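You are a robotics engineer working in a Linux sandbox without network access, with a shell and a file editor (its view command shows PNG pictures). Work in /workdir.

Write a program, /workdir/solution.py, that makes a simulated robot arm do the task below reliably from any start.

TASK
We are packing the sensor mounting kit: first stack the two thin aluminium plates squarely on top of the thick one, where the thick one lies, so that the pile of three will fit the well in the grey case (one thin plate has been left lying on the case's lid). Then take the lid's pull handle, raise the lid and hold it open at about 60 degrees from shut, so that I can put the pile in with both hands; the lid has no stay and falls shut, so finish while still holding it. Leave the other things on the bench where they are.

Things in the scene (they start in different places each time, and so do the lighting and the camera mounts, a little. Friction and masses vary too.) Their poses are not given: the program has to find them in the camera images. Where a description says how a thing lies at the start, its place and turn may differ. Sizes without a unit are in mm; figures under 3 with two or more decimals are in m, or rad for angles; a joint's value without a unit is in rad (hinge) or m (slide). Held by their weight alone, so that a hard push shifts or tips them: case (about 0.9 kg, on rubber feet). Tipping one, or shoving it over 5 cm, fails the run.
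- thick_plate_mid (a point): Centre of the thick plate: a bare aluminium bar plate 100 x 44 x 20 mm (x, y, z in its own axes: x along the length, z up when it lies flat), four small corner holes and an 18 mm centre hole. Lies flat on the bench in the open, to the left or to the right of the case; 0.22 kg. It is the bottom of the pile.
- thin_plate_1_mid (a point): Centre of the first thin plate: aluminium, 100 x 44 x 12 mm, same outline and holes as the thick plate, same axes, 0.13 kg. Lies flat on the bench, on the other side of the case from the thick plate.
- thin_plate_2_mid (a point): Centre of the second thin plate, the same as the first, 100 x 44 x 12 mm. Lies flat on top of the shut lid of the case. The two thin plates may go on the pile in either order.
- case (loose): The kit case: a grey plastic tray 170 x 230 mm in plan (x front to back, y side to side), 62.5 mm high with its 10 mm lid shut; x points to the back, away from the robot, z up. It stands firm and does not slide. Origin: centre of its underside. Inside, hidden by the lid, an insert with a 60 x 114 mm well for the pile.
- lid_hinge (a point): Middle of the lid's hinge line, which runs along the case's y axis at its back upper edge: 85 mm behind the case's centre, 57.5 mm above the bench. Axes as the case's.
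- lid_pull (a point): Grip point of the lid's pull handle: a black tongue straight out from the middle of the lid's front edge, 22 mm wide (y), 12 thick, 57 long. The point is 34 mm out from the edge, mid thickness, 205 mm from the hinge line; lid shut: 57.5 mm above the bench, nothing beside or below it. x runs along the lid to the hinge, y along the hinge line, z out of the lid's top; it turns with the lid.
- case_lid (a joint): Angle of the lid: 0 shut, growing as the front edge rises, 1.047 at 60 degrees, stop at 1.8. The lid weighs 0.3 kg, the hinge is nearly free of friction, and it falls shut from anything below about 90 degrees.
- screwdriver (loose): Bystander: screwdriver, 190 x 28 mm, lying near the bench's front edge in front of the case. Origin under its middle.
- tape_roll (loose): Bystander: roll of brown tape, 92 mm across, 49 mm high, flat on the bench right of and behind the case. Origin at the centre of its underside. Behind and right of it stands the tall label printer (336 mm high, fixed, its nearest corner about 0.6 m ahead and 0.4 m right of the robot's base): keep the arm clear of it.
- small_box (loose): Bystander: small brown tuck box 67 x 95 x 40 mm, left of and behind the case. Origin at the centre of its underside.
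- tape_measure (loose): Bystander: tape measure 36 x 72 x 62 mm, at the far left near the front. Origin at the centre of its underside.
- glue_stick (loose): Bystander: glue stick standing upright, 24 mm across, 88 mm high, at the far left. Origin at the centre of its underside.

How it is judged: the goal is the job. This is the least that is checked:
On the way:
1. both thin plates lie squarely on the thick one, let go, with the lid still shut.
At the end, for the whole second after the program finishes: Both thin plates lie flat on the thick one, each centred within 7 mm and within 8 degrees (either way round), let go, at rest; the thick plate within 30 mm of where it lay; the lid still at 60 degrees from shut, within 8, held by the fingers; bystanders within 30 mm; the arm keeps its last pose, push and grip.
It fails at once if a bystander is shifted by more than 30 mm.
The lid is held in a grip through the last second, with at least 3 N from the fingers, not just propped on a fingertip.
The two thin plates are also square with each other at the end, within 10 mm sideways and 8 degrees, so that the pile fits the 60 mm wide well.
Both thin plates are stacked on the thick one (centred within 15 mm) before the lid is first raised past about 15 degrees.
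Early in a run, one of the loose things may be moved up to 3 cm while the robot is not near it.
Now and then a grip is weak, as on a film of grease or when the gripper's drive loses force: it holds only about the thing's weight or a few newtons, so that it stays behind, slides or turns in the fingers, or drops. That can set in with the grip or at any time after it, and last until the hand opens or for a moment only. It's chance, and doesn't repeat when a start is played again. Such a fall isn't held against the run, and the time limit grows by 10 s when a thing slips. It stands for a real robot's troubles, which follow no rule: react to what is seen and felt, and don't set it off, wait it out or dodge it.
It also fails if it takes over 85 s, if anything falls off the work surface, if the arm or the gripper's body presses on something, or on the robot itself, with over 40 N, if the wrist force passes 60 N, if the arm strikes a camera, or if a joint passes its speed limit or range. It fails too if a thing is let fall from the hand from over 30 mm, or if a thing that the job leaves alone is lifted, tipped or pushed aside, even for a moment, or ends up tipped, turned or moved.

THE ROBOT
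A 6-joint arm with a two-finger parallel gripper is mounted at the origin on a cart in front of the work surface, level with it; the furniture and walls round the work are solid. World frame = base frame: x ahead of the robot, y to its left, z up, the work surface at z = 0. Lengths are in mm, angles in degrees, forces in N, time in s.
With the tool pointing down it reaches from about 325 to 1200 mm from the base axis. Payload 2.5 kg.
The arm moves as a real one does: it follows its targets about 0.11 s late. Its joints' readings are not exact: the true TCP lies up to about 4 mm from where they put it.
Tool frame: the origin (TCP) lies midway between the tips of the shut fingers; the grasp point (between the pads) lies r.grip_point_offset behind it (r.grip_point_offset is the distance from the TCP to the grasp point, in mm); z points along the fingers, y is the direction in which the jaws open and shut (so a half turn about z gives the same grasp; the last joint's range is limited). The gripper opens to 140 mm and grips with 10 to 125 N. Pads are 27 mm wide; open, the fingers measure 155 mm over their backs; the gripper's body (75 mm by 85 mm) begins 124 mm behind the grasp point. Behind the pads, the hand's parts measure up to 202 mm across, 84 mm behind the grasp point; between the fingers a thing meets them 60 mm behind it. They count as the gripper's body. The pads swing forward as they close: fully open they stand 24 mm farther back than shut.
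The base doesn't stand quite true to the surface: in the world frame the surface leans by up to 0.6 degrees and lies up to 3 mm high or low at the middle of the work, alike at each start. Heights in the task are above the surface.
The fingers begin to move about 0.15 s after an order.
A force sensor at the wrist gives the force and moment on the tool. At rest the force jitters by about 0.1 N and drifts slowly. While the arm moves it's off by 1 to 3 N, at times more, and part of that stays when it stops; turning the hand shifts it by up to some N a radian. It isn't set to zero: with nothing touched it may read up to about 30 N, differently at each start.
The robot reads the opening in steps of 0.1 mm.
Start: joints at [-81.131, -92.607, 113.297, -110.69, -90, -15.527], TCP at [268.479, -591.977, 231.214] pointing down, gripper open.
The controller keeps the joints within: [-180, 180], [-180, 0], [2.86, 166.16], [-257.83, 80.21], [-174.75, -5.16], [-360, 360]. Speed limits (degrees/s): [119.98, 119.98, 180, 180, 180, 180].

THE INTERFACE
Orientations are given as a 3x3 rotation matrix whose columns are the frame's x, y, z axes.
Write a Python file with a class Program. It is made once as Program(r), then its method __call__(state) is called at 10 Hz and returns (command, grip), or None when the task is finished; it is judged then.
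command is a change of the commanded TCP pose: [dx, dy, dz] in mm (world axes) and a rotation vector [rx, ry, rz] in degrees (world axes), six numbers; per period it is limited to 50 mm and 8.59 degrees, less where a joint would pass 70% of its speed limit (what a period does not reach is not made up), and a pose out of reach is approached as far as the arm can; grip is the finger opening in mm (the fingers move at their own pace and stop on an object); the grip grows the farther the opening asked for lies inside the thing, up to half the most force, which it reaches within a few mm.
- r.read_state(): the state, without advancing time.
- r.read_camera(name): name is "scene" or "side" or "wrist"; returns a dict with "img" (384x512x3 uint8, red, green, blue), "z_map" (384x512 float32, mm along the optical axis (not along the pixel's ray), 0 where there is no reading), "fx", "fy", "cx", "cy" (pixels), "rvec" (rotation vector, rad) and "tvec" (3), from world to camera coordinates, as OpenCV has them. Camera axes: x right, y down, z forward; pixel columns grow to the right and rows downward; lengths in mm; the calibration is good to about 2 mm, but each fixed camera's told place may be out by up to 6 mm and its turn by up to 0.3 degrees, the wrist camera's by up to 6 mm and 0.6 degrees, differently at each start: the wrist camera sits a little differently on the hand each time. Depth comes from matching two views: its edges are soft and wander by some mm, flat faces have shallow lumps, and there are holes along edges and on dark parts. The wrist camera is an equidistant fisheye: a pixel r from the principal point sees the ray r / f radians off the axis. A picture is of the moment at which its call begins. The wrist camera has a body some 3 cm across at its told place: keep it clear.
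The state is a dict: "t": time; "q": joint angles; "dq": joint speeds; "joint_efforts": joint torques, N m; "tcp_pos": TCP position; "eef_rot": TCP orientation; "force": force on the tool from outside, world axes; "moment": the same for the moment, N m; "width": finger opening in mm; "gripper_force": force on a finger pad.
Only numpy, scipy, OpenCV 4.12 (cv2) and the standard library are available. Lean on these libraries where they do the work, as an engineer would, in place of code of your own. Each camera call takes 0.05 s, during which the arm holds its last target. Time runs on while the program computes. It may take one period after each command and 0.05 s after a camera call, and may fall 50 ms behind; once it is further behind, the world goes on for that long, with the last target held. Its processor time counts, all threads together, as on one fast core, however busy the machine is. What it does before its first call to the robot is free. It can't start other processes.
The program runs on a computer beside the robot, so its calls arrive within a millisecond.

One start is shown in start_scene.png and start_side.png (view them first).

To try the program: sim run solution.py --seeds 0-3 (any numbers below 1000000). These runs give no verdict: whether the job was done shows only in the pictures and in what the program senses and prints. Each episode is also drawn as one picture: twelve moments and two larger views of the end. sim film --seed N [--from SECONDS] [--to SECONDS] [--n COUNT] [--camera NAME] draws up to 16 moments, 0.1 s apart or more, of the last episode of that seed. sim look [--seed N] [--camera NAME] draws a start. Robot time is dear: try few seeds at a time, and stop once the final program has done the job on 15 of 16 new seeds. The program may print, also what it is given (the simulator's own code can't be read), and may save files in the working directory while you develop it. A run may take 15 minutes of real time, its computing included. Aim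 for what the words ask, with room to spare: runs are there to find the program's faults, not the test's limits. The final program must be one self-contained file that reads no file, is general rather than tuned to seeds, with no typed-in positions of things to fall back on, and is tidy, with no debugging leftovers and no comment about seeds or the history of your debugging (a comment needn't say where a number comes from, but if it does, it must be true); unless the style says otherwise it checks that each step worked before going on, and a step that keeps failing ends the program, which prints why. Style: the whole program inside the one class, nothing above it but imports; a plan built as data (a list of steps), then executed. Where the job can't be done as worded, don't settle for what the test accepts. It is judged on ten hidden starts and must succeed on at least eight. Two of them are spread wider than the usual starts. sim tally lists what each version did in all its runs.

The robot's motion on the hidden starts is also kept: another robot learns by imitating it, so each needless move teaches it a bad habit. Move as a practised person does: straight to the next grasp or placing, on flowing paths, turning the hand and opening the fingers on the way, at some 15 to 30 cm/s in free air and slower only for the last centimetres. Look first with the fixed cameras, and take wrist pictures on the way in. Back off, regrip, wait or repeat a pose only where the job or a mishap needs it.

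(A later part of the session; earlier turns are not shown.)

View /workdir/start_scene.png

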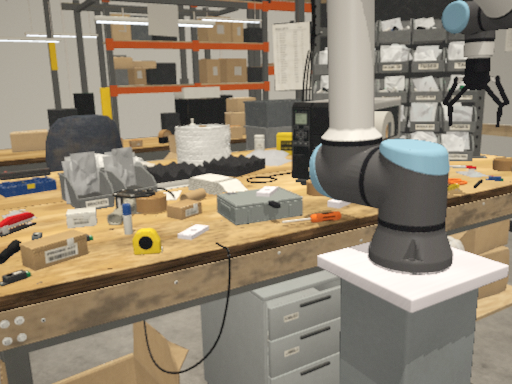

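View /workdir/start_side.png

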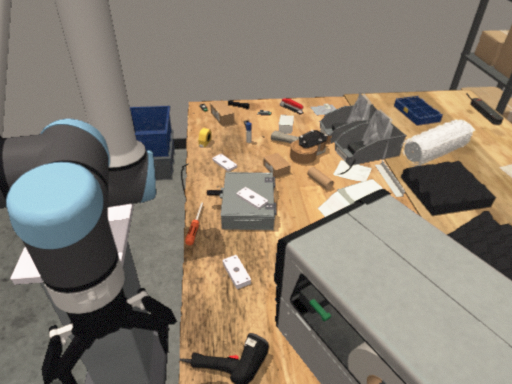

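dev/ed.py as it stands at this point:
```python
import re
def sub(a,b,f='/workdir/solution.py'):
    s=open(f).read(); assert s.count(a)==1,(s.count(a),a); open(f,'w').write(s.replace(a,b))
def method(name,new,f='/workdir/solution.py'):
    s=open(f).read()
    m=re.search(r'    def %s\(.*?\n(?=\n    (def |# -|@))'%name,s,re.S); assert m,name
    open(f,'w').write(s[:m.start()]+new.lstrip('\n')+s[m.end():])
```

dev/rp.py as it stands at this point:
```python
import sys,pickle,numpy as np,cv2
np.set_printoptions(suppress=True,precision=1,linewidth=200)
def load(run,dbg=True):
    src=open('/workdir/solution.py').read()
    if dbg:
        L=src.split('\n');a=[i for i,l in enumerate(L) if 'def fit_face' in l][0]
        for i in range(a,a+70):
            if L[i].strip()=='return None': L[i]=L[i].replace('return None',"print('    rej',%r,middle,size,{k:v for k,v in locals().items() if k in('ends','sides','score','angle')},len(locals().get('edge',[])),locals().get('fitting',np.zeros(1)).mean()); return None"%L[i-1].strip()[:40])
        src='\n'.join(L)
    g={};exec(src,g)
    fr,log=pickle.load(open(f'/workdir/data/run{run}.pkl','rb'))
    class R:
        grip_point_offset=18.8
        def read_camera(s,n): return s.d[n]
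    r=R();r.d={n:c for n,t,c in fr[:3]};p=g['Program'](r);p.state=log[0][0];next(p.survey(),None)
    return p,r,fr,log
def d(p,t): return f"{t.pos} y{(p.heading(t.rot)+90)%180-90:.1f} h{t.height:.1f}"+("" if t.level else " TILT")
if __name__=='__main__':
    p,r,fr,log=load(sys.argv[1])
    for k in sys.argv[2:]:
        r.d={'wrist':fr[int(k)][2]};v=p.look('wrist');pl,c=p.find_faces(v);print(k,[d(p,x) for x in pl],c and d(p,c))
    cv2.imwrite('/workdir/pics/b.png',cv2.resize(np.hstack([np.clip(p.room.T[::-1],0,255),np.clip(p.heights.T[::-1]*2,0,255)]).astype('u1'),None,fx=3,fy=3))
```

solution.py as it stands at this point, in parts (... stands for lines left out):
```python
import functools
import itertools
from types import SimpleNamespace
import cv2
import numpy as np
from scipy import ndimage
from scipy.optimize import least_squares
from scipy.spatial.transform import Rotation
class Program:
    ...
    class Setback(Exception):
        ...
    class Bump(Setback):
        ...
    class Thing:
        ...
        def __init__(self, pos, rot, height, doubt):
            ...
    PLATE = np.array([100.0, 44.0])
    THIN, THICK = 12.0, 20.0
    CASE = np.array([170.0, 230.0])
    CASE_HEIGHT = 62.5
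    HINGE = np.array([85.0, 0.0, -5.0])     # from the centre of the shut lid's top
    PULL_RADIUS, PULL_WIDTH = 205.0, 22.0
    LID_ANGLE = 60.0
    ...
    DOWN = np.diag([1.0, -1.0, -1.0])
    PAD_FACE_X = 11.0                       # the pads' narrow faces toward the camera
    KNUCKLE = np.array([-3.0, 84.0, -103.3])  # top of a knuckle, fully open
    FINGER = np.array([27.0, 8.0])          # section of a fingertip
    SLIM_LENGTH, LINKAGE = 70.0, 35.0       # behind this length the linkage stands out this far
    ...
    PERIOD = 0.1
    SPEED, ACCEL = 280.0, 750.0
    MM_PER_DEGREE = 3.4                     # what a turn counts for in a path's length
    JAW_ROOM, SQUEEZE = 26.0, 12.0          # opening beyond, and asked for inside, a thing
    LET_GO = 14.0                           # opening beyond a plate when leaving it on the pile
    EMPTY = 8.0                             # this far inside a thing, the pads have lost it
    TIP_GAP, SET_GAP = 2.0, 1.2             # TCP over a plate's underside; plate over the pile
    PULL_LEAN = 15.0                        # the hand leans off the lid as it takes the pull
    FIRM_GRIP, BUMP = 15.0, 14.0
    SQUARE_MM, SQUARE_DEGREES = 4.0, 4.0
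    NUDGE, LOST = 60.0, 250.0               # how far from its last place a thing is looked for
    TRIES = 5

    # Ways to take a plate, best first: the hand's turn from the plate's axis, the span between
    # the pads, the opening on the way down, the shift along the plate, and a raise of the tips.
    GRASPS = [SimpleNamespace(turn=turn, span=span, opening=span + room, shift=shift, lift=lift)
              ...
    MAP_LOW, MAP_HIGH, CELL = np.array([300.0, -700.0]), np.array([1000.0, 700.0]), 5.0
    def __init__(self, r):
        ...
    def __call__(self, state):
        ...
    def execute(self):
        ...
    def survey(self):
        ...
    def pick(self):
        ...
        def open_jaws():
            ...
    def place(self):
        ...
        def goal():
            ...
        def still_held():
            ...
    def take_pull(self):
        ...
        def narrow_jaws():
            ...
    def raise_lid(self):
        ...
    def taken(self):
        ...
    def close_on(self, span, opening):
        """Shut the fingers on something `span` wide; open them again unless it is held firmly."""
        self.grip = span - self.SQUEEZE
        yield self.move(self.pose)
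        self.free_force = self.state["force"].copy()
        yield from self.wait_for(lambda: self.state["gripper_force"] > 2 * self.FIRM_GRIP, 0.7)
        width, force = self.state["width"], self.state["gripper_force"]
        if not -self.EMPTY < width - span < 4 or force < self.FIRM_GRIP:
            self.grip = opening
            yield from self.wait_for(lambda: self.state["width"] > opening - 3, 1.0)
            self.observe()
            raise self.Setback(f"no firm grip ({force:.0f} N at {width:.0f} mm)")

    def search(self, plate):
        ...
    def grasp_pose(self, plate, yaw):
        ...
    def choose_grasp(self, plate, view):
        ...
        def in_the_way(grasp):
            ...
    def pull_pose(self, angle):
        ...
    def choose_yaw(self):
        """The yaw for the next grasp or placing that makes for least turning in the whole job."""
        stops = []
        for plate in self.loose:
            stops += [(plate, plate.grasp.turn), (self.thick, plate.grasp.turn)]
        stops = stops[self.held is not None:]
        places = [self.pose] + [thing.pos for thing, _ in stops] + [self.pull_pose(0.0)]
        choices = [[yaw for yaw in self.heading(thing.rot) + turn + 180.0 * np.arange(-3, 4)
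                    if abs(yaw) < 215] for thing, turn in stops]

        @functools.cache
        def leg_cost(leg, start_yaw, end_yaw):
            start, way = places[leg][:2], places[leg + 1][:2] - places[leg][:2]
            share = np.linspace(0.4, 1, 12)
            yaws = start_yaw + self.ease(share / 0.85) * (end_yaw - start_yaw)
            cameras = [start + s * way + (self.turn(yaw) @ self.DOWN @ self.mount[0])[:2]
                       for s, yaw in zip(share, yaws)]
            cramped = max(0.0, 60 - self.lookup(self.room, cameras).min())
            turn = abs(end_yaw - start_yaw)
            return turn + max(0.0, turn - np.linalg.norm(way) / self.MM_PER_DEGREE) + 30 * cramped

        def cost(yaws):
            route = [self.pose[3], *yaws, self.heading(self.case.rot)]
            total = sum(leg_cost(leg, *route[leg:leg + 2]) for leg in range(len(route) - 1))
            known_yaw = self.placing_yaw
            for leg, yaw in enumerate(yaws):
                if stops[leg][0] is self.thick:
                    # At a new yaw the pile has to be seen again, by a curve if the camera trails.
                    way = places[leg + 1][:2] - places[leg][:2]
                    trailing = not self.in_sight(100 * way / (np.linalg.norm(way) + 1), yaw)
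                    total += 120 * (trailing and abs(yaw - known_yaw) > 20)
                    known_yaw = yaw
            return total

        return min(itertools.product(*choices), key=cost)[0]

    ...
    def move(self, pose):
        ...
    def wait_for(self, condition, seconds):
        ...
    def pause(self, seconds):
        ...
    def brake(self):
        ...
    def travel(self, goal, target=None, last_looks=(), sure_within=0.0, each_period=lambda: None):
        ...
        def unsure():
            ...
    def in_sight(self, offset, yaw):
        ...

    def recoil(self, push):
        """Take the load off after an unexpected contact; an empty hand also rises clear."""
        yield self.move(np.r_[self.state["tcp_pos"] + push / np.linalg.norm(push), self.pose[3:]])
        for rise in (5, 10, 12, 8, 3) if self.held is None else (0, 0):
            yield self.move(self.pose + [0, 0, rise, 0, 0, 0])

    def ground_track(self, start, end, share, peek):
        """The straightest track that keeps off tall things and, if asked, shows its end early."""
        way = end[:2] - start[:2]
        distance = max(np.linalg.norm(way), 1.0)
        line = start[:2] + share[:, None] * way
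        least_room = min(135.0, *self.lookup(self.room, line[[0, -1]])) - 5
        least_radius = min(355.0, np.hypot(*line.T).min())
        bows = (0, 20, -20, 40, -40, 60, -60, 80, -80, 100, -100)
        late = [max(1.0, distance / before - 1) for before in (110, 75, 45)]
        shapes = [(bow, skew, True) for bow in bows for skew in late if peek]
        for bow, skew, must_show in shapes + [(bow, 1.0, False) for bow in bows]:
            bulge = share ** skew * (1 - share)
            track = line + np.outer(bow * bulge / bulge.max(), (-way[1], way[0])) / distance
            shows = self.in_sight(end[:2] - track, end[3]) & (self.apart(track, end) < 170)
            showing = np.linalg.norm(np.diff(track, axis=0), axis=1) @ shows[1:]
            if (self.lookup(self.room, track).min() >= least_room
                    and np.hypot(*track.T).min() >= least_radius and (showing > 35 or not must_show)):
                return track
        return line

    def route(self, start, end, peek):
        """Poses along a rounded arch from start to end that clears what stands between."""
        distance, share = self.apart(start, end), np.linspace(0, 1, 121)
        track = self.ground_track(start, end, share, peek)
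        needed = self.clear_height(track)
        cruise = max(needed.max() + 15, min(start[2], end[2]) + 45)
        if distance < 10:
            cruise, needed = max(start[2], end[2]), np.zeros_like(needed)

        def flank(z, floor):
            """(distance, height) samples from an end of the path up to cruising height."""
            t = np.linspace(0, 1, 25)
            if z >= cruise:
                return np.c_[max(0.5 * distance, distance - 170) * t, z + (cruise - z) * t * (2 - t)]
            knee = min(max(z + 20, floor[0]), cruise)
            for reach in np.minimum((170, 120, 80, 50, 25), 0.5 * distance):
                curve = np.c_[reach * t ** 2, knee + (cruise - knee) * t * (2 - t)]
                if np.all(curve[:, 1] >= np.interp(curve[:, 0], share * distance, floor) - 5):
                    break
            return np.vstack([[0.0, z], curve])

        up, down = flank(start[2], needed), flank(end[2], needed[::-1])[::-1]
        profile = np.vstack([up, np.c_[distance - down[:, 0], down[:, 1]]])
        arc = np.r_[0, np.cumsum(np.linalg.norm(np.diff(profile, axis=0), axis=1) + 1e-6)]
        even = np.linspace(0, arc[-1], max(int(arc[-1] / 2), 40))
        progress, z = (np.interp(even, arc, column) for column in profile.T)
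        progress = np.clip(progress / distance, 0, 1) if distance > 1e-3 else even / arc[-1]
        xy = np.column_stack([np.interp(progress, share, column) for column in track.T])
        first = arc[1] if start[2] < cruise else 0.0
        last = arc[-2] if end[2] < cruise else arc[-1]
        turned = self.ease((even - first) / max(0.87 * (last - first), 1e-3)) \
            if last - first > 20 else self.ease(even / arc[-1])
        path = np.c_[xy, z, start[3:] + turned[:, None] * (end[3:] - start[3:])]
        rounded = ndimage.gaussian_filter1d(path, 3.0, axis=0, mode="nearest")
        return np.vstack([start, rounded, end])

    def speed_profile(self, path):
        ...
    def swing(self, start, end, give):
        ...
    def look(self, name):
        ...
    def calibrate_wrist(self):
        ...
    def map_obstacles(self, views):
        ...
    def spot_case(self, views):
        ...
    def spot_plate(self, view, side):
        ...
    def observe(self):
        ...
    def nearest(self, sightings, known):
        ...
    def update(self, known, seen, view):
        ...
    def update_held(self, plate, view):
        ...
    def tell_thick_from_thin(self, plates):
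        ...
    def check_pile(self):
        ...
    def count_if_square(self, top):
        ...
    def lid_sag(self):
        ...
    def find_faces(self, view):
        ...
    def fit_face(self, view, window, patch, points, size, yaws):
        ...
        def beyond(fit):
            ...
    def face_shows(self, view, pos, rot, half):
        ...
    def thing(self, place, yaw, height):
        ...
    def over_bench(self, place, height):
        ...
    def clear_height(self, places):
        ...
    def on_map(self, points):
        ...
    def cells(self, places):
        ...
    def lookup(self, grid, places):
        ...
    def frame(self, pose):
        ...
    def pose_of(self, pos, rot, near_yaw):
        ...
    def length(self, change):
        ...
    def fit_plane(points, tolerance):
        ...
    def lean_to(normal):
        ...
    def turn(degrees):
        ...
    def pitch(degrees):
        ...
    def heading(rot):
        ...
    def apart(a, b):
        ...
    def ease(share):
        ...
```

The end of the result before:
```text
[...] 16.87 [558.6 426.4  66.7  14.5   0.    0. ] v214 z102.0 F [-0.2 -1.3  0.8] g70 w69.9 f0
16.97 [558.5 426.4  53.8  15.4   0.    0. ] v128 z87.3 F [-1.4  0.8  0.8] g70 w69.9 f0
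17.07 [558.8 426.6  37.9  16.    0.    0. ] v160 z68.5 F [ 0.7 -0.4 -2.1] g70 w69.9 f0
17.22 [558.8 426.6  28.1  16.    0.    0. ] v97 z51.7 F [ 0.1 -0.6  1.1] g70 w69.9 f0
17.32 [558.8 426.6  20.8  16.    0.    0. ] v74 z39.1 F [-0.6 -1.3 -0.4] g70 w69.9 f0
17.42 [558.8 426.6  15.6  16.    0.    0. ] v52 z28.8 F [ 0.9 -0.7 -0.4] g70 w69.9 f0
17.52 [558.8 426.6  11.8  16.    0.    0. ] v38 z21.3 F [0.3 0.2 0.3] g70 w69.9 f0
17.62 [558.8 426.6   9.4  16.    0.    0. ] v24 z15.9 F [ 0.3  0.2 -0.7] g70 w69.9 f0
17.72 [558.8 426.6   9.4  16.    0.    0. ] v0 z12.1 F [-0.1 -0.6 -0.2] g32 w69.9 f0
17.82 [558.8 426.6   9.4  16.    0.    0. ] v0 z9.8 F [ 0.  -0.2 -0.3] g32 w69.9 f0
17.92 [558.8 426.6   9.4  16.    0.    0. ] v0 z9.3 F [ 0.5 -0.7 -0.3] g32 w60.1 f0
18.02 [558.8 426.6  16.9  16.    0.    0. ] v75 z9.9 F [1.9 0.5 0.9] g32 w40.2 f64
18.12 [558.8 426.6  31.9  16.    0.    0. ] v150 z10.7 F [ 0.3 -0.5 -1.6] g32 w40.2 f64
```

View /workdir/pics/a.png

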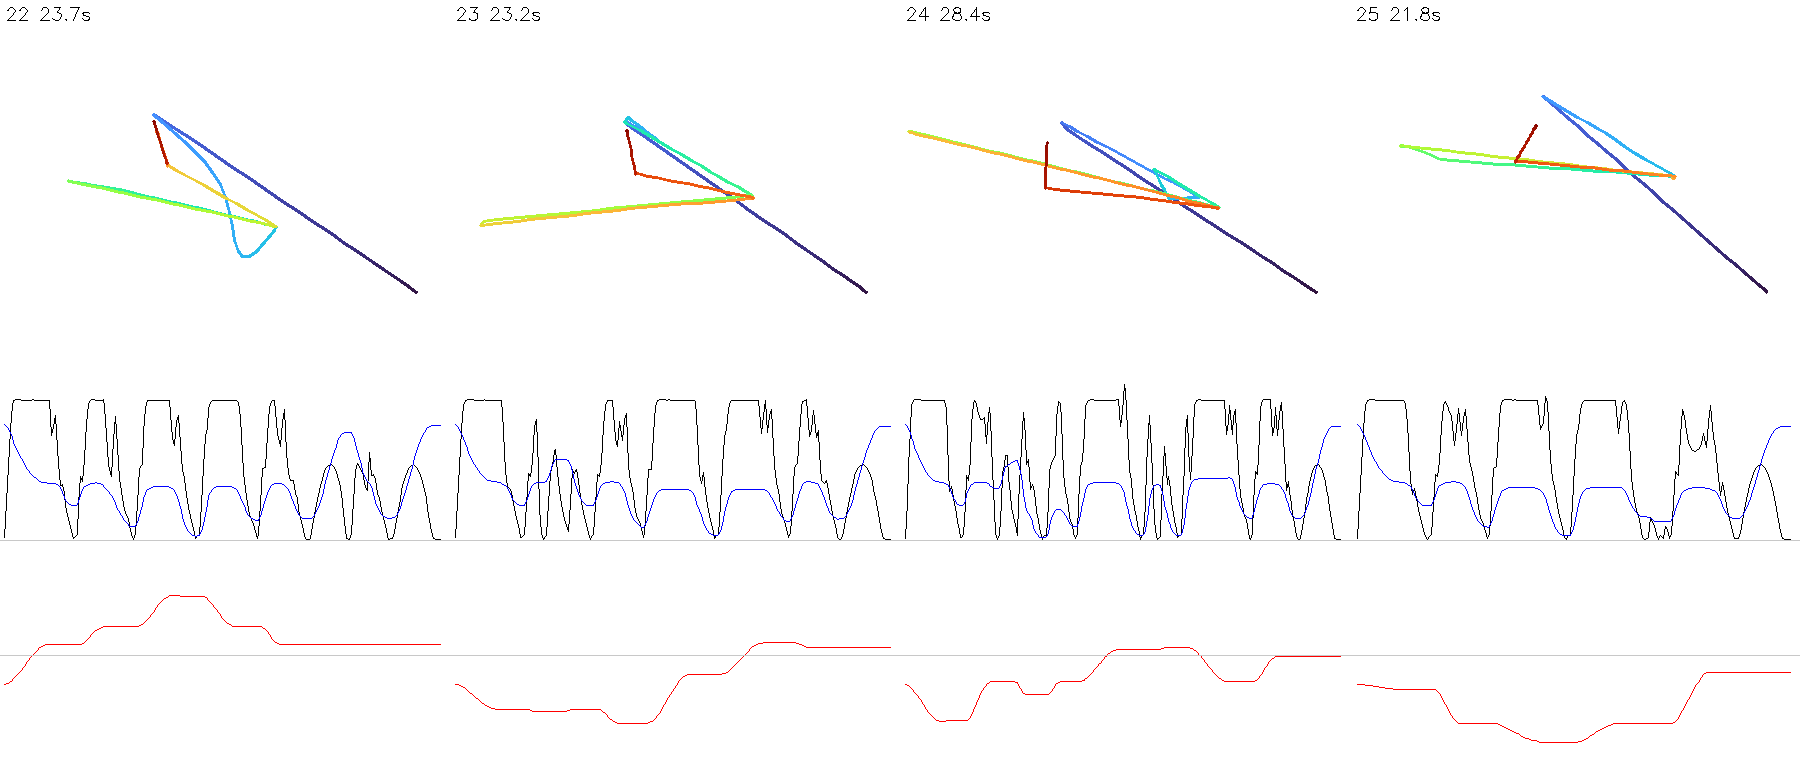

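```bash
cd /workdir; cat > dev/e7.py <<'E'
from ed import *
sub("FIRM_GRIP, BUMP = 15.0, 14.0","FIRM_GRIP, BUMP = 35.0, 14.0")
sub("> 2 * self.FIRM_GRIP, 0.7","> self.FIRM_GRIP, 0.7")
sub('''                    # At a new yaw the pile has to be seen again, by a curve if the camera trails.
                    way = places[leg + 1][:2] - places[leg][:2]
                    trailing = not self.in_sight(100 * way / (np.linalg.norm(way) + 1), yaw)
                    total += 120 * (trailing and abs(yaw - known_yaw) > 20)
''','''                    if abs(yaw - known_yaw) > 20:
                        total += 4 * detour(leg, yaw)
''')
sub('''        def cost(yaws):''','''        @functools.cache
        def detour(leg, yaw):
            """At a new yaw the pile has to be seen again, by a curve if the camera trails."""
            track = self.ground_track(places[leg], np.r_[places[leg + 1][:3], yaw], True)
            if not self.in_sight(track[-1] - track, yaw).any():
                return 150.0
            return np.linalg.norm(np.diff(track, axis=0), axis=1).sum() - self.apart(*track[[0, -1]])

        def cost(yaws):''')
sub("def ground_track(self, start, end, share, peek):","def ground_track(self, start, end, peek):")
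sub("        distance = max(np.linalg.norm(way), 1.0)\n","        distance, share = max(np.linalg.norm(way), 1.0), np.linspace(0, 1, 121)\n")
sub('''        distance, share = self.apart(start, end), np.linspace(0, 1, 121)
        track = self.ground_track(start, end, share, peek)
''','''        track = self.ground_track(start, end, peek)
        distance, share = self.apart(start, end), np.linspace(0, 1, len(track))
''')
E
cd dev; python3 e7.py; cat > chk.py <<'E'
import rp,numpy as np,sys
for run in sys.argv[1:]:
    p,r,fr,log=rp.load(run,False);c0=p.case;r.d={n:c for n,t,c in fr[-3:]};o=[]
    v=p.look('scene');l=(v.points[v.solid]-c0.pos)@c0.rot-p.HINGE;rad=np.hypot(l[:,0],l[:,2]);a=np.degrees(np.arctan2(l[:,2],-l[:,0]))
    k=(abs(l[:,1])<90)&(abs(l[:,1])>40)&(rad>40)&(rad<160)&(a>40)&(a<80);q=l[k]
    co=np.linalg.lstsq(np.c_[q[:,2],q[:,1],np.ones(len(q))],q[:,0])[0]
    v=p.look('wrist');w=v.points[40:150,150:350].reshape(-1,3);pl=p.fit_plane(w,1.5)
    print(run,'scene',len(q),round(np.degrees(np.arctan2(1,-co[0])),1),'wrist',np.degrees(np.arctan(np.hypot(*pl[:2]))).round(1))
E
python3 chk.py 14 15 16 17 18 19 20 21 22 23 24 25; cd ..; cat solution.py; awk 'length>100' solution.py
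```

```text
14 scene 821 59.2 wrist 58.6
15 scene 660 57.7 wrist 58.8
16 scene 821 59.5 wrist 58.9
17 scene 570 58.3 wrist 58.5
18 scene 735 58.4 wrist 58.7
19 scene 696 59.7 wrist 58.6
20 scene 647 58.3 wrist 58.8
21 scene 488 61.7 wrist 58.6
22 scene 480 62.2 wrist 58.8
23 scene 521 58.6 wrist 58.6
24 scene 739 58.2 wrist 58.6
25 scene 429 59.5 wrist 58.6
import functools
import itertools
from types import SimpleNamespace

import cv2
import numpy as np
from scipy import ndimage
from scipy.optimize import least_squares
from scipy.spatial.transform import Rotation


class Program:
    """Stacks the two thin plates on the thick one, then holds the case's lid open.

    Units are mm, degrees, N and s. A hand pose is [x, y, z, yaw, tilt x, tilt y]: the hand
    points down, is turned by an unwrapped yaw and is then leant by a horizontal rotation
    vector. A thing has `pos` (centre of its top face), `rot` (x along it, z out of that face)
    and `height` (of `pos` above the bench). Steps are generators that yield one command a period.
    """

    class Setback(Exception):
        """A step did not work; the message says why."""

    class Bump(Setback):
        """The hand met something unexpected."""

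    class Thing:
        """What is known of a plate or of the case."""

        def __init__(self, pos, rot, height, doubt):
            self.pos, self.rot, self.height = pos, rot, height
            self.level = True
            self.doubt = doubt              # how far from `pos` it may be
            self.seen_from = np.inf         # hand's distance from it at the best wrist picture
            self.grasp = Program.GRASPS[0]

    # The things.
    PLATE = np.array([100.0, 44.0])
    THIN, THICK = 12.0, 20.0
    CASE = np.array([170.0, 230.0])
    CASE_HEIGHT = 62.5
    HINGE = np.array([85.0, 0.0, -5.0])     # from the centre of the shut lid's top
    PULL_RADIUS, PULL_WIDTH = 205.0, 22.0
    LID_ANGLE = 60.0

    # The hand, in the tool frame.
    DOWN = np.diag([1.0, -1.0, -1.0])
    PAD_FACE_X = 11.0                       # the pads' narrow faces toward the camera
    KNUCKLE = np.array([-3.0, 84.0, -103.3])  # top of a knuckle, fully open
    FINGER = np.array([27.0, 8.0])          # section of a fingertip
    SLIM_LENGTH, LINKAGE = 70.0, 35.0       # behind this length the linkage stands out this far

    # The way of working.
    PERIOD = 0.1
    SPEED, ACCEL = 280.0, 750.0
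    MM_PER_DEGREE = 3.4                     # what a turn counts for in a path's length
    JAW_ROOM, SQUEEZE = 26.0, 12.0          # opening beyond, and asked for inside, a thing
    LET_GO = 14.0                           # opening beyond a plate when leaving it on the pile
    EMPTY = 8.0                             # this far inside a thing, the pads have lost it
    TIP_GAP, SET_GAP = 2.0, 1.2             # TCP over a plate's underside; plate over the pile
    PULL_LEAN = 15.0                        # the hand leans off the lid as it takes the pull
    FIRM_GRIP, BUMP = 35.0, 14.0
    SQUARE_MM, SQUARE_DEGREES = 4.0, 4.0
    NUDGE, LOST = 60.0, 250.0               # how far from its last place a thing is looked for
    TRIES = 5

    # Ways to take a plate, best first: the hand's turn from the plate's axis, the span between
    # the pads, the opening on the way down, the shift along the plate, and a raise of the tips.
    GRASPS = [SimpleNamespace(turn=turn, span=span, opening=span + room, shift=shift, lift=lift)
              for lift in (0.0, 3.0)
              for turn, span, shifts in ((0, 44.0, (0, 15, -15, 30, -30)), (90, 100.0, (0,)))
              for shift in shifts for room in (26.0, 12.0)]

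    # The map of the bench.
    MAP_LOW, MAP_HIGH, CELL = np.array([300.0, -700.0]), np.array([1000.0, 700.0]), 5.0

    def __init__(self, r):
        cv2.setNumThreads(1)
        self.r = r
        self.state = None
        self.pose = None                    # commanded hand pose
        self.step_taken = np.zeros(6)       # its last change
        self.grip = 140.0
        self.rays = {}
        self.mount = None                   # told wrist camera pose in the tool frame
        self.mount_error = np.zeros(3)
        self.bench = np.zeros(3)            # z = bench . (x, y, 1), as last seen
        self.heights = self.room = None     # maps: obstacle height, distance to tall things
        self.case = self.thick = None
        self.loose = []                     # thin plates not on the pile, the next one first
        self.layers = 0                     # thin plates seen to lie squarely on the pile
        self.pile_offset, self.pile_twist = np.zeros(3), 0.0    # from the top plate to the thick
        self.unchecked = None               # plate let go over the pile and not yet looked at
        self.placing_yaw = np.inf           # the hand's yaw when it last laid a plate there
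        self.held = None                    # plate in the hand, in the tool frame
        self.unconfirmed = None             # bench plate taken for thin on a far view alone
        self.free_force = None              # wrist force just before the last grasp

        # Each entry: name, action, the condition under which it is still to be done, and
        # the entry to go back to if it fails.
        self.plan = [
            ("survey the bench", self.survey, lambda: True, 0),
            ("pick up the first thin plate", self.pick, lambda: self.taken() < 1, 1),
            ("stack the first thin plate", self.place, lambda: self.held is not None, 1),
            ("pick up the second thin plate", self.pick, lambda: self.taken() < 2, 1),
            ("stack the second thin plate", self.place, lambda: self.held is not None, 3),
            ("take the lid's pull", self.take_pull, lambda: True, 3),
            ("raise the lid and hold it", self.raise_lid, lambda: True, 5),
        ]
        self.commands = self.execute()

    def __call__(self, state):
        self.state = state
        return next(self.commands, None)

    def execute(self):
        failures = [0] * len(self.plan)
        index = 0
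        while index < len(self.plan):
            name, action, needed, fallback = self.plan[index]
            try:
                if needed():
                    yield from action()
                index += 1
            except self.Setback as why:
                failures[index] += 1
                print(f"{self.state['t']:.1f} s: could not {name}: {why}")
                yield from self.brake()
                if failures[index] >= self.TRIES:
                    print(f"Giving up: {self.TRIES} tries to {name} failed.")
                    return
                index = fallback
        print(f"{self.state['t']:.1f} s: the plates are stacked and the lid is held open.")

    # ------------------------------------------------------------------ steps

    def survey(self):
        """Calibrate the wrist camera; find the case, plates and obstacles with the fixed ones."""
        if self.pose is None:
            self.pose = self.pose_of(self.state["tcp_pos"], self.state["eef_rot"], 0.0)
        if self.case is None:
            self.calibrate_wrist()
            views = [self.look("scene"), self.look("side")]
            self.map_obstacles(views)
            self.case = self.spot_case(views)
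            on_lid, left, right = (self.spot_plate(views[1], side) for side in (0, 1, -1))
            self.thick, thin = sorted((left, right), key=lambda plate: -plate.height)
            self.thick.height, thin.height = self.THICK, self.THIN
            self.unconfirmed = thin
            self.loose = sorted((thin, on_lid), key=lambda p: self.apart(p.pos, self.pose))
        if self.thick.doubt > self.NUDGE:
            yield from self.search(self.thick)

    def pick(self):
        """Take the next thin plate, across its middle if there is room for the fingers."""
        if self.loose[0].doubt > self.NUDGE:
            yield from self.search(self.loose[0])
            if self.count_if_square(self.loose[0]):
                self.loose.pop(0)
                return
        plate = self.loose[0]
        plate.seen_from = np.inf
        yaw = self.choose_yaw()

        def open_jaws():
            if plate is not self.loose[0]:
                raise self.Setback("that is the thick plate")
            if self.unchecked is None:
                self.grip = plate.grasp.opening

        yield from self.travel(lambda: self.grasp_pose(plate, yaw), plate, last_looks=(55,),
                               sure_within=130, each_period=open_jaws)
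        grasp = plate.grasp
        yield from self.close_on(grasp.span, grasp.opening)
        pos, rot = self.frame(self.pose)
        self.held = SimpleNamespace(pos=rot.T @ (plate.pos - pos), grasp=grasp,
                                    rot=self.DOWN @ self.turn(grasp.turn))

    def place(self):
        """Carry the plate to the pile, lay it squarely on the thick plate and let go."""
        plate, pile, held = self.loose[0], self.thick, self.held
        yaw = self.choose_yaw()

        def goal():
            top = self.THICK + (self.layers + 1) * self.THIN + self.SET_GAP
            options = []
            for half_turn in (0, 180):
                rot = self.turn(self.heading(pile.rot) + half_turn) @ held.rot.T
                pos = self.over_bench(pile.pos, top) - rot @ held.pos
                options.append(self.pose_of(pos, rot, yaw))
            return min(options, key=lambda pose: abs(pose[3] - yaw))

        def still_held():
            if pile is not self.thick:
                raise self.Setback("the thick plate is the other one")
            if self.state["width"] < held.grasp.span - self.EMPTY:
                self.held, self.grip = None, held.grasp.opening
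                plate.pos, plate.doubt = self.state["tcp_pos"].copy(), self.LOST
                raise self.Setback("the plate slipped out of the fingers")

        if self.apart(self.pose, pile.pos) > 120:
            if abs(yaw - self.placing_yaw) > 20:
                pile.seen_from = np.inf     # what was seen at another yaw is some mm out
        elif pile.seen_from == np.inf:
            # The plate in the hand hides what is right below it: stand back to see the pile.
            aside = goal()
            aside[:3] += self.turn(aside[3]) @ [-75.0, 0.0, 50.0]
            aside[2] = max(aside[2], self.clear_height(aside))
            yield from self.travel(lambda: aside, each_period=still_held)
            self.observe()
        try:
            yield from self.travel(goal, pile, last_looks=(45, 15), sure_within=200,
                                   each_period=still_held)
        except self.Bump:
            if self.length(self.pose - goal()) > 15:    # otherwise it has touched down early
                raise
        self.grip = held.grasp.span + self.LET_GO
        yield from self.wait_for(lambda: self.state["width"] > held.grasp.span + 4, 1.0)
        self.held, self.unchecked, self.placing_yaw = None, self.loose.pop(0), self.pose[3]

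    def take_pull(self):
        """Pinch the pull's sides, with the wrist camera facing the lid."""
        self.case.seen_from = np.inf

        def narrow_jaws():
            if self.unchecked is None:
                self.grip = self.PULL_WIDTH + self.JAW_ROOM

        yield from self.travel(lambda: self.pull_pose(0.0), self.case, last_looks=(50,),
                               sure_within=260, each_period=narrow_jaws)
        yield from self.close_on(self.PULL_WIDTH, self.PULL_WIDTH + self.JAW_ROOM)

    def raise_lid(self):
        """Swing the lid up about its hinge and make sure that it stays in the grip."""
        give = np.zeros(3)
        try:
            yield from self.swing(0.0, self.LID_ANGLE, give)
            yield from self.pause(0.2)
            before = self.lid_sag()
            yield from self.pause(0.3)
            sag = self.lid_sag()
            if self.state["gripper_force"] < self.FIRM_GRIP:
                raise self.Setback("the grip on the pull is weak")
            if abs(sag) > 2.5 or abs(sag - before) > 0.3:
                raise self.Setback("the pull is sliding in the fingers")
        except self.Setback:
            if self.state["width"] > self.PULL_WIDTH - self.EMPTY:
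                yield from self.brake()
                angle = np.linalg.norm(self.pull_pose(0.0)[4:] - self.pose[4:])
                rest = min(angle, max(self.lid_sag(), 0.0) + 1.5)
                yield from self.swing(angle, rest, give)
            self.grip = self.PULL_WIDTH + self.JAW_ROOM
            yield from self.wait_for(lambda: self.state["width"] > self.PULL_WIDTH + 10, 1.0)
            raise

    # ------------------------------------------------------------------ parts of steps

    def taken(self):
        """How many thin plates are on the pile or in the hand."""
        return self.layers + (self.unchecked is not None) + (self.held is not None)

    def close_on(self, span, opening):
        """Shut the fingers on something `span` wide; open them again unless it is held firmly."""
        self.grip = span - self.SQUEEZE
        yield self.move(self.pose)
        self.free_force = self.state["force"].copy()
        yield from self.wait_for(lambda: self.state["gripper_force"] > self.FIRM_GRIP, 0.7)
        width, force = self.state["width"], self.state["gripper_force"]
        if not -self.EMPTY < width - span < 4 or force < self.FIRM_GRIP:
            self.grip = opening
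            yield from self.wait_for(lambda: self.state["width"] > opening - 3, 1.0)
            self.observe()
            raise self.Setback(f"no firm grip ({force:.0f} N at {width:.0f} mm)")

    def search(self, plate):
        """Look for a lost plate from where the hand is, then from around its last known place."""
        plate.seen_from = np.inf
        centre = plate.pos.copy()
        if self.unchecked is None and self.apart(self.pose, centre) < self.LOST:
            yield from self.pause(0.3)
            self.observe()
        for offset in ((-40, 0), (-140, 0), (40, 110), (40, -110)):
            if plate.seen_from < np.inf:
                return
            view = np.r_[centre + self.turn(self.pose[3]) @ (*offset, 0), self.pose[3], 0, 0]
            view[:2] *= max(1.0, 380.0 / np.hypot(*view[:2]))
            view[2] = 160.0
            if self.lookup(self.room, view) > 120:
                yield from self.travel(lambda: view)
                self.observe()
        if plate.seen_from == np.inf:
            raise self.Setback("the plate is nowhere to be seen")

    def grasp_pose(self, plate, yaw):
        """Hand pose for taking a plate, as near to `yaw` as the plate allows."""
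        grasp = plate.grasp
        top = self.over_bench(plate.pos, plate.height)
        pos = top + plate.rot @ [grasp.shift, 0.0, self.TIP_GAP + grasp.lift - self.THIN]
        options = (self.pose_of(pos, plate.rot @ self.turn(grasp.turn + half) @ self.DOWN, yaw)
                   for half in (0, 180))
        return min(options, key=lambda pose: abs(pose[3] - yaw))
< truncated lines 314-696 >
...f.THICK + self.layers * self.THIN
        tops = [p for p in plates if p.level and abs(p.height - pile_height) < 3.5]
        top = self.nearest(tops, self.thick)
        if top is not None:
            plates.remove(top)
            top.pos, top.rot = top.pos + self.pile_offset, self.turn(self.pile_twist) @ top.rot
            self.update(self.thick, top, view)

        waiting = self.loose if self.held is None else self.loose[1:]
        for known in sorted(waiting, key=lambda plate: plate.doubt):
            plate = self.nearest(plates, known)
            if plate is not None:
                plates.remove(plate)
                if self.update(known, plate, view) and known is self.loose[0]:
                    known.grasp = self.choose_grasp(known, view)

    def nearest(self, sightings, known):
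        near = [seen for seen in sightings if self.apart(seen.pos, known.pos) < known.doubt]
        return min(near, key=lambda seen: self.apart(seen.pos, known.pos), default=None)

    def update(self, known, seen, view):
        """Take over a new sighting, unless a nearer one has said much the same."""
        distance = self.apart(seen.pos, view.hand_pos)
        if distance > known.seen_from + 30 and self.apart(seen.pos, known.pos) < 10:
            return False
        if known.doubt > self.NUDGE:
            known.grasp = seen.grasp
        known.rot = seen.rot @ self.turn(180 * (seen.rot[:, 0] @ known.rot[:, 0] < 0))
        known.pos, known.height, known.level = seen.pos, seen.height, seen.level
        known.doubt, known.seen_from = self.NUDGE, distance
        return True

    def update_held(self, plate, view):
        """If this is the plate in the hand, note how it has slid or turned between the pads."""
        pos, normal = view.hand_rot.T @ (plate.pos - view.hand_pos), view.hand_rot.T @ plate.rot[:, 2]
        if abs(pos[0]) > 50 or abs(pos[1]) > 8 or not -35 < pos[2] < 6:
            return False
        lean = np.degrees(np.arctan2(-normal[0], -normal[2]))
        lean *= abs(lean) > 3.0
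        self.held.rot = self.pitch(lean) @ self.DOWN @ self.turn(self.held.grasp.turn)
        self.held.pos = pos * [1, 0, 1]
        return True

    def tell_thick_from_thin(self, plates):
        """Swap the two bench plates' parts if a close look shows that they were mixed up."""
        thin = self.unconfirmed
        if thin is None:
            return
        for known, other_height in ((thin, self.THICK), (self.thick, self.THIN)):
            plate = self.nearest([p for p in plates if p.level and p.height < 24], known)
            if plate is not None and abs(plate.height - other_height) < 3:
                self.loose[self.loose.index(thin)], self.thick = self.thick, thin
            if plate is not None:
                self.unconfirmed = None
                return

    def check_pile(self):
        """Look at the plate just let go: it counts only if it lies squarely on the pile."""
        plate, self.unchecked = self.unchecked, None
        view = self.look("wrist")
        tops = [p for p in self.find_faces(view)[0] if self.apart(p.pos, self.thick.pos) < 60]
        top = max(tops, key=lambda p: p.height, default=None)
        if top is not None:
            local = (view.points[..., :2] - top.pos[:2]) @ top.rot[:2, :2]
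            beyond = (np.abs(local) - self.PLATE / 2).max(axis=-1)
            ledge = (beyond > self.SQUARE_MM) & (beyond < 20) & (view.saturation < 60)
            ledge &= (view.height > self.THICK - 3) & (view.height < top.height - 8)
            showing = cv2.erode(ledge.astype("u1"), np.ones((2, 2), "u1")).sum()
            if showing < 25 and self.count_if_square(top):
                return
        plate.pos, plate.doubt = self.thick.pos.copy(), self.LOST
        self.loose.insert(0, plate)
        self.thick.seen_from = self.placing_yaw = np.inf
        raise self.Setback("the plate last laid is not square on the pile")

    def count_if_square(self, top):
        """Count a plate as the pile's next layer if it lies as one should."""
        twist = (self.heading(self.thick.rot) - self.heading(top.rot) + 90) % 180 - 90
        offset = (self.thick.pos - top.pos) * [1, 1, 0]
        square = (top.level and abs(top.height - self.THICK - (self.layers + 1) * self.THIN) < 3.5
                  and np.linalg.norm(offset) < self.SQUARE_MM and abs(twist) < self.SQUARE_DEGREES)
        if square:
            self.pile_offset, self.pile_twist = offset, twist
            self.layers += 1
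        return square

    def lid_sag(self):
        """By how many degrees the lid hangs lower than where the hand took it."""
        view = self.look("wrist")
        lid = view.hand_rot @ self.DOWN @ self.pitch(self.PULL_LEAN)
        pull = view.hand_pos - self.r.grip_point_offset * view.hand_rot[:, 2]
        local = (view.points[::2, ::2][view.valid[::2, ::2]] - pull) @ lid
        on_lid = local[np.all(np.abs(local - (75, 0, -5)) < (25, 80, 35), axis=1)]
        if len(on_lid) < 200:
            return self.LID_ANGLE
        drop = (-self.HINGE[2] - on_lid[:, 2]) / (self.PULL_RADIUS - on_lid[:, 0])
        return np.degrees(np.median(drop))

    def find_faces(self, view):
        """The plates' top faces and the shut lid in a wrist picture, by their shape in depth.

        Soft and rounded edges make the faces look a little smaller than they are.
        """
        smooth = cv2.GaussianBlur(view.points, (0, 0), 1.3)
        (ux, uy, uz), (vx, vy, vz) = (cv2.split(cv2.Sobel(smooth, -1, *d)) for d in ((1, 0), (0, 1)))
        slope = np.hypot(uy * vz - uz * vy, uz * vx - ux * vz) / (np.abs(ux * vy - uy * vx) + 1e-6)
        flat = view.valid & (slope < 0.85) & (view.height > 5) & (view.height < 200)
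        flat = cv2.morphologyEx(flat.astype("u1"), cv2.MORPH_OPEN, np.ones((3, 3), "u1"))
        count, labels, stats, _ = cv2.connectedComponentsWithStats(flat, connectivity=4)
        plates, case = [], None
        for label in np.flatnonzero(stats[1:, cv2.CC_STAT_AREA] > 250) + 1:
            u, v, w, h, _ = stats[label]
            window = np.s_[max(v - 14, 0):v + h + 14, max(u - 14, 0):u + w + 14]
            patch = labels[window] == label
            if np.median(view.saturation[window][patch]) > 70:
                continue
            points = view.points[window][patch]
            points = points[::1 + len(points) // 1500]
            short, long = sorted(cv2.minAreaRect(points[:, :2].copy())[1])
            height = np.median(view.height[window][patch])
            if long > 120 and short > 55 and abs(height - self.CASE_HEIGHT) < 4:
                yaw = round(self.heading(self.case.rot))
                face = self.fit_face(view, window, patch, points, self.CASE - 3.6,
                                     (yaw - 24, yaw + 24))
                if face is not None and self.apart(face.pos, self.case.pos) < 70:
                    face.rot = self.turn(self.heading(face.rot))
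                    case = face
            elif long < 108 and short < 52 and np.median(view.brightness[window][patch]) > 70:
                face = self.fit_face(view, window, patch, points, self.PLATE - 1.6, (0, 180))
                if face is not None:
                    plates.append(face)
        return plates, case

    def fit_face(self, view, window, patch, points, size, yaws):
        """Fit a rectangle of known size to a flat patch's free edges; None if they don't fix it."""
        plane = self.fit_plane(points, 2.0)
        normal = np.r_[-plane[:2], 1.0] / np.hypot(1.0, np.hypot(*plane[:2]))
        middle = points.mean(axis=0).astype(float)
        middle[2] = plane @ np.r_[middle[:2], 1.0]
        if np.median(np.abs((points - middle) @ normal)) > 1.2:
            return None
        axes = self.lean_to(normal)
        above = np.where(view.valid[window], (view.points[window] - middle) @ normal, np.nan)
        square = np.ones((9, 9), "u1")
        face = (np.abs(above) < 3.5) & (cv2.dilate(patch.astype("u1"), square, iterations=2) > 0)
        covered = cv2.dilate((above > 7).astype("u1"), square) > 0
        free = (cv2.dilate((above < -6).astype("u1"), square) > 0) & ~covered
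        free[:2] = free[-2:] = free[:, :2] = free[:, -2:] = False
        contours = cv2.findContours(face.astype("u1"), cv2.RETR_EXTERNAL, cv2.CHAIN_APPROX_NONE)[0]
        if not contours:
            return None
        u, v = max(contours, key=len)[:, 0].T
        edge = view.points[window][v, u][free[v, u]]
        if len(edge) < 40:
            return None
        sight = edge - view.origin
        edge = view.origin + sight * ((middle - view.origin) @ normal / (sight @ normal))[:, None]
        edge = (edge - middle) @ axes[:, :2]

        # Each edge point votes, for every turn of the rectangle, on where its centre lies.
        half, votes = size / 2, []
        for angle in range(*yaws, 2):
            turn = self.turn(angle)[:2, :2]
            local = edge @ turn
            bins = np.clip((local - np.sign(local) * half) / 2 + 100, 0, 199).astype(int)
            tallies = [np.convolve(np.bincount(b, minlength=200), (0.6, 1, 0.6), "same")
                       for b in bins.T]
            centre = turn @ [2.0 * (tally.argmax() - 99.5) for tally in tallies]
            votes.append((sum(tally.max() for tally in tallies), angle, *centre))
        score, angle, *centre = max(votes)
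        if any(abs(vote[1] - angle) == 90 and vote[0] > 0.93 * score for vote in votes):
            return None

        def beyond(fit):
            return np.abs((edge - fit[:2]) @ self.turn(fit[2])[:2, :2]) - half

        fit = least_squares(lambda fit: beyond(fit).max(axis=1), np.r_[centre, angle],
                            loss="cauchy", f_scale=1.0, max_nfev=12).x
        gaps = beyond(fit)
        fitting = np.abs(gaps.max(axis=1)) < 2.5
        ends, sides = (np.sum(fitting & (gaps.argmax(axis=1) == k)) for k in (0, 1))
        if fitting.mean() < 0.5 or ends < 0.3 * size[1] or sides < 0.3 * size[0]:
            return None
        pos = middle + axes[:, :2] @ fit[:2]
        rot = axes @ self.turn(fit[2])
        if not self.face_shows(view, pos, rot, half):
            return None
        found = self.thing(pos, self.heading(rot), pos[2] - self.bench @ np.r_[pos[:2], 1.0])
        if normal[2] < np.cos(np.radians(3.0)):
            found.rot, found.level = rot, False
        return found

    def face_shows(self, view, pos, rot, half):
        """Whether enough of a fitted face is in plain view, and none of it is seen through."""
        grid = np.mgrid[-1:1:21j, -1:1:11j].reshape(2, -1).T * (half - 2)
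        x, y, z = ((pos + grid @ rot[:, :2].T - view.origin) @ view.rot).T
        radius = np.hypot(x, y) + 1e-9
        pixels = view.centre + view.focal * np.c_[x, y] * (np.arctan2(radius, z) / radius)[:, None]
        inside = np.all((pixels >= 0) & (pixels < np.subtract(view.valid.shape[::-1], 1)), axis=1)
        u, v = np.round(pixels[inside]).astype(int).T
        above = ((view.points[v, u] - pos) @ rot[:, 2])[view.valid[v, u]]
        return np.sum(np.abs(above) < 3) > 0.35 * len(grid) and np.sum(above < -6) < 0.12 * len(grid)

    # ------------------------------------------------------------------ geometry

    def thing(self, place, yaw, height):
        return self.Thing(self.over_bench(place, height), self.turn(yaw), height, self.NUDGE)

    def over_bench(self, place, height):
        return np.r_[place[:2], self.bench @ np.r_[place[:2], 1.0] + height]

    def clear_height(self, places):
        """TCP height at which a carried plate clears everything around these places."""
        pile = (self.apart(places, self.thick.pos) < 110) * (self.THICK + self.THIN * self.layers)
        return np.maximum(np.maximum(self.lookup(self.heights, places), pile) + 22, 40.0)

    def on_map(self, points):
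        x, y = points[..., 0], points[..., 1]
        return ((x > self.MAP_LOW[0]) & (x < self.MAP_HIGH[0] - 1)
                & (y > self.MAP_LOW[1]) & (y < self.MAP_HIGH[1] - 1))

    def cells(self, places):
        return tuple(((np.asarray(places)[..., :2] - self.MAP_LOW) // self.CELL).astype(int).T)

    def lookup(self, grid, places):
        return grid[self.cells(np.clip(np.asarray(places)[..., :2], self.MAP_LOW, self.MAP_HIGH - 1))]

    def frame(self, pose):
        lean = Rotation.from_rotvec([pose[4], pose[5], 0.0], degrees=True).as_matrix()
        return pose[:3], lean @ self.turn(pose[3]) @ self.DOWN

    def pose_of(self, pos, rot, near_yaw):
        lean = self.lean_to(-rot[:, 2])
        yaw = near_yaw + (self.heading(lean.T @ rot) - near_yaw + 180) % 360 - 180
        return np.r_[pos, yaw, Rotation.from_matrix(lean).as_rotvec(degrees=True)[:2]]

    def length(self, change):
        """Size of a change of pose: its shift or its turn, whichever counts for more."""
        return np.maximum(np.linalg.norm(change[..., :3], axis=-1),
                          self.MM_PER_DEGREE * np.linalg.norm(change[..., 3:], axis=-1))

    @staticmethod
    def fit_plane(points, tolerance):
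        """Coefficients of z = a x + b y + c through the bulk of the points."""
        design, z = np.c_[points[:, :2], np.ones(len(points))], points[:, 2].astype(float)
        misfit = np.abs(z - np.median(z))
        for factor in (4, 2, 1, 1):
            keep = misfit <= max(factor * tolerance, np.median(misfit))
            plane = np.linalg.lstsq(design[keep], z[keep], rcond=None)[0]
            misfit = np.abs(design @ plane - z)
        return plane

    @staticmethod
    def lean_to(normal):
        return Rotation.align_vectors([normal], [[0.0, 0.0, 1.0]])[0].as_matrix()

    @staticmethod
    def turn(degrees):
        c, s = np.cos(np.radians(degrees)), np.sin(np.radians(degrees))
        return np.array([[c, -s, 0.0], [s, c, 0.0], [0.0, 0.0, 1.0]])

    @staticmethod
    def pitch(degrees):
        return Rotation.from_euler("y", degrees, degrees=True).as_matrix()

    @staticmethod
    def heading(rot):
        return np.degrees(np.arctan2(rot[1, 0], rot[0, 0]))

    @staticmethod
    def apart(a, b):
        return np.hypot(a[..., 0] - b[0], a[..., 1] - b[1])

    @staticmethod
    def ease(share):
        share = np.clip(share, 0.0, 1.0)
        return share * share * (3 - 2 * share)
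            return np.linalg.norm(np.diff(track, axis=0), axis=1).sum() - self.apart(*track[[0, -1]])
                    and np.hypot(*track.T).min() >= least_radius and (showing > 35 or not must_show)):
                return np.c_[max(0.5 * distance, distance - 170) * t, z + (cruise - z) * t * (2 - t)]
        pos, normal = view.hand_rot.T @ (plate.pos - view.hand_pos), view.hand_rot.T @ plate.rot[:, 2]
        (ux, uy, uz), (vx, vy, vz) = (cv2.split(cv2.Sobel(smooth, -1, *d)) for d in ((1, 0), (0, 1)))
        return np.sum(np.abs(above) < 3) > 0.35 * len(grid) and np.sum(above < -6) < 0.12 * len(grid)
        return grid[self.cells(np.clip(np.asarray(places)[..., :2], self.MAP_LOW, self.MAP_HIGH - 1))]
```

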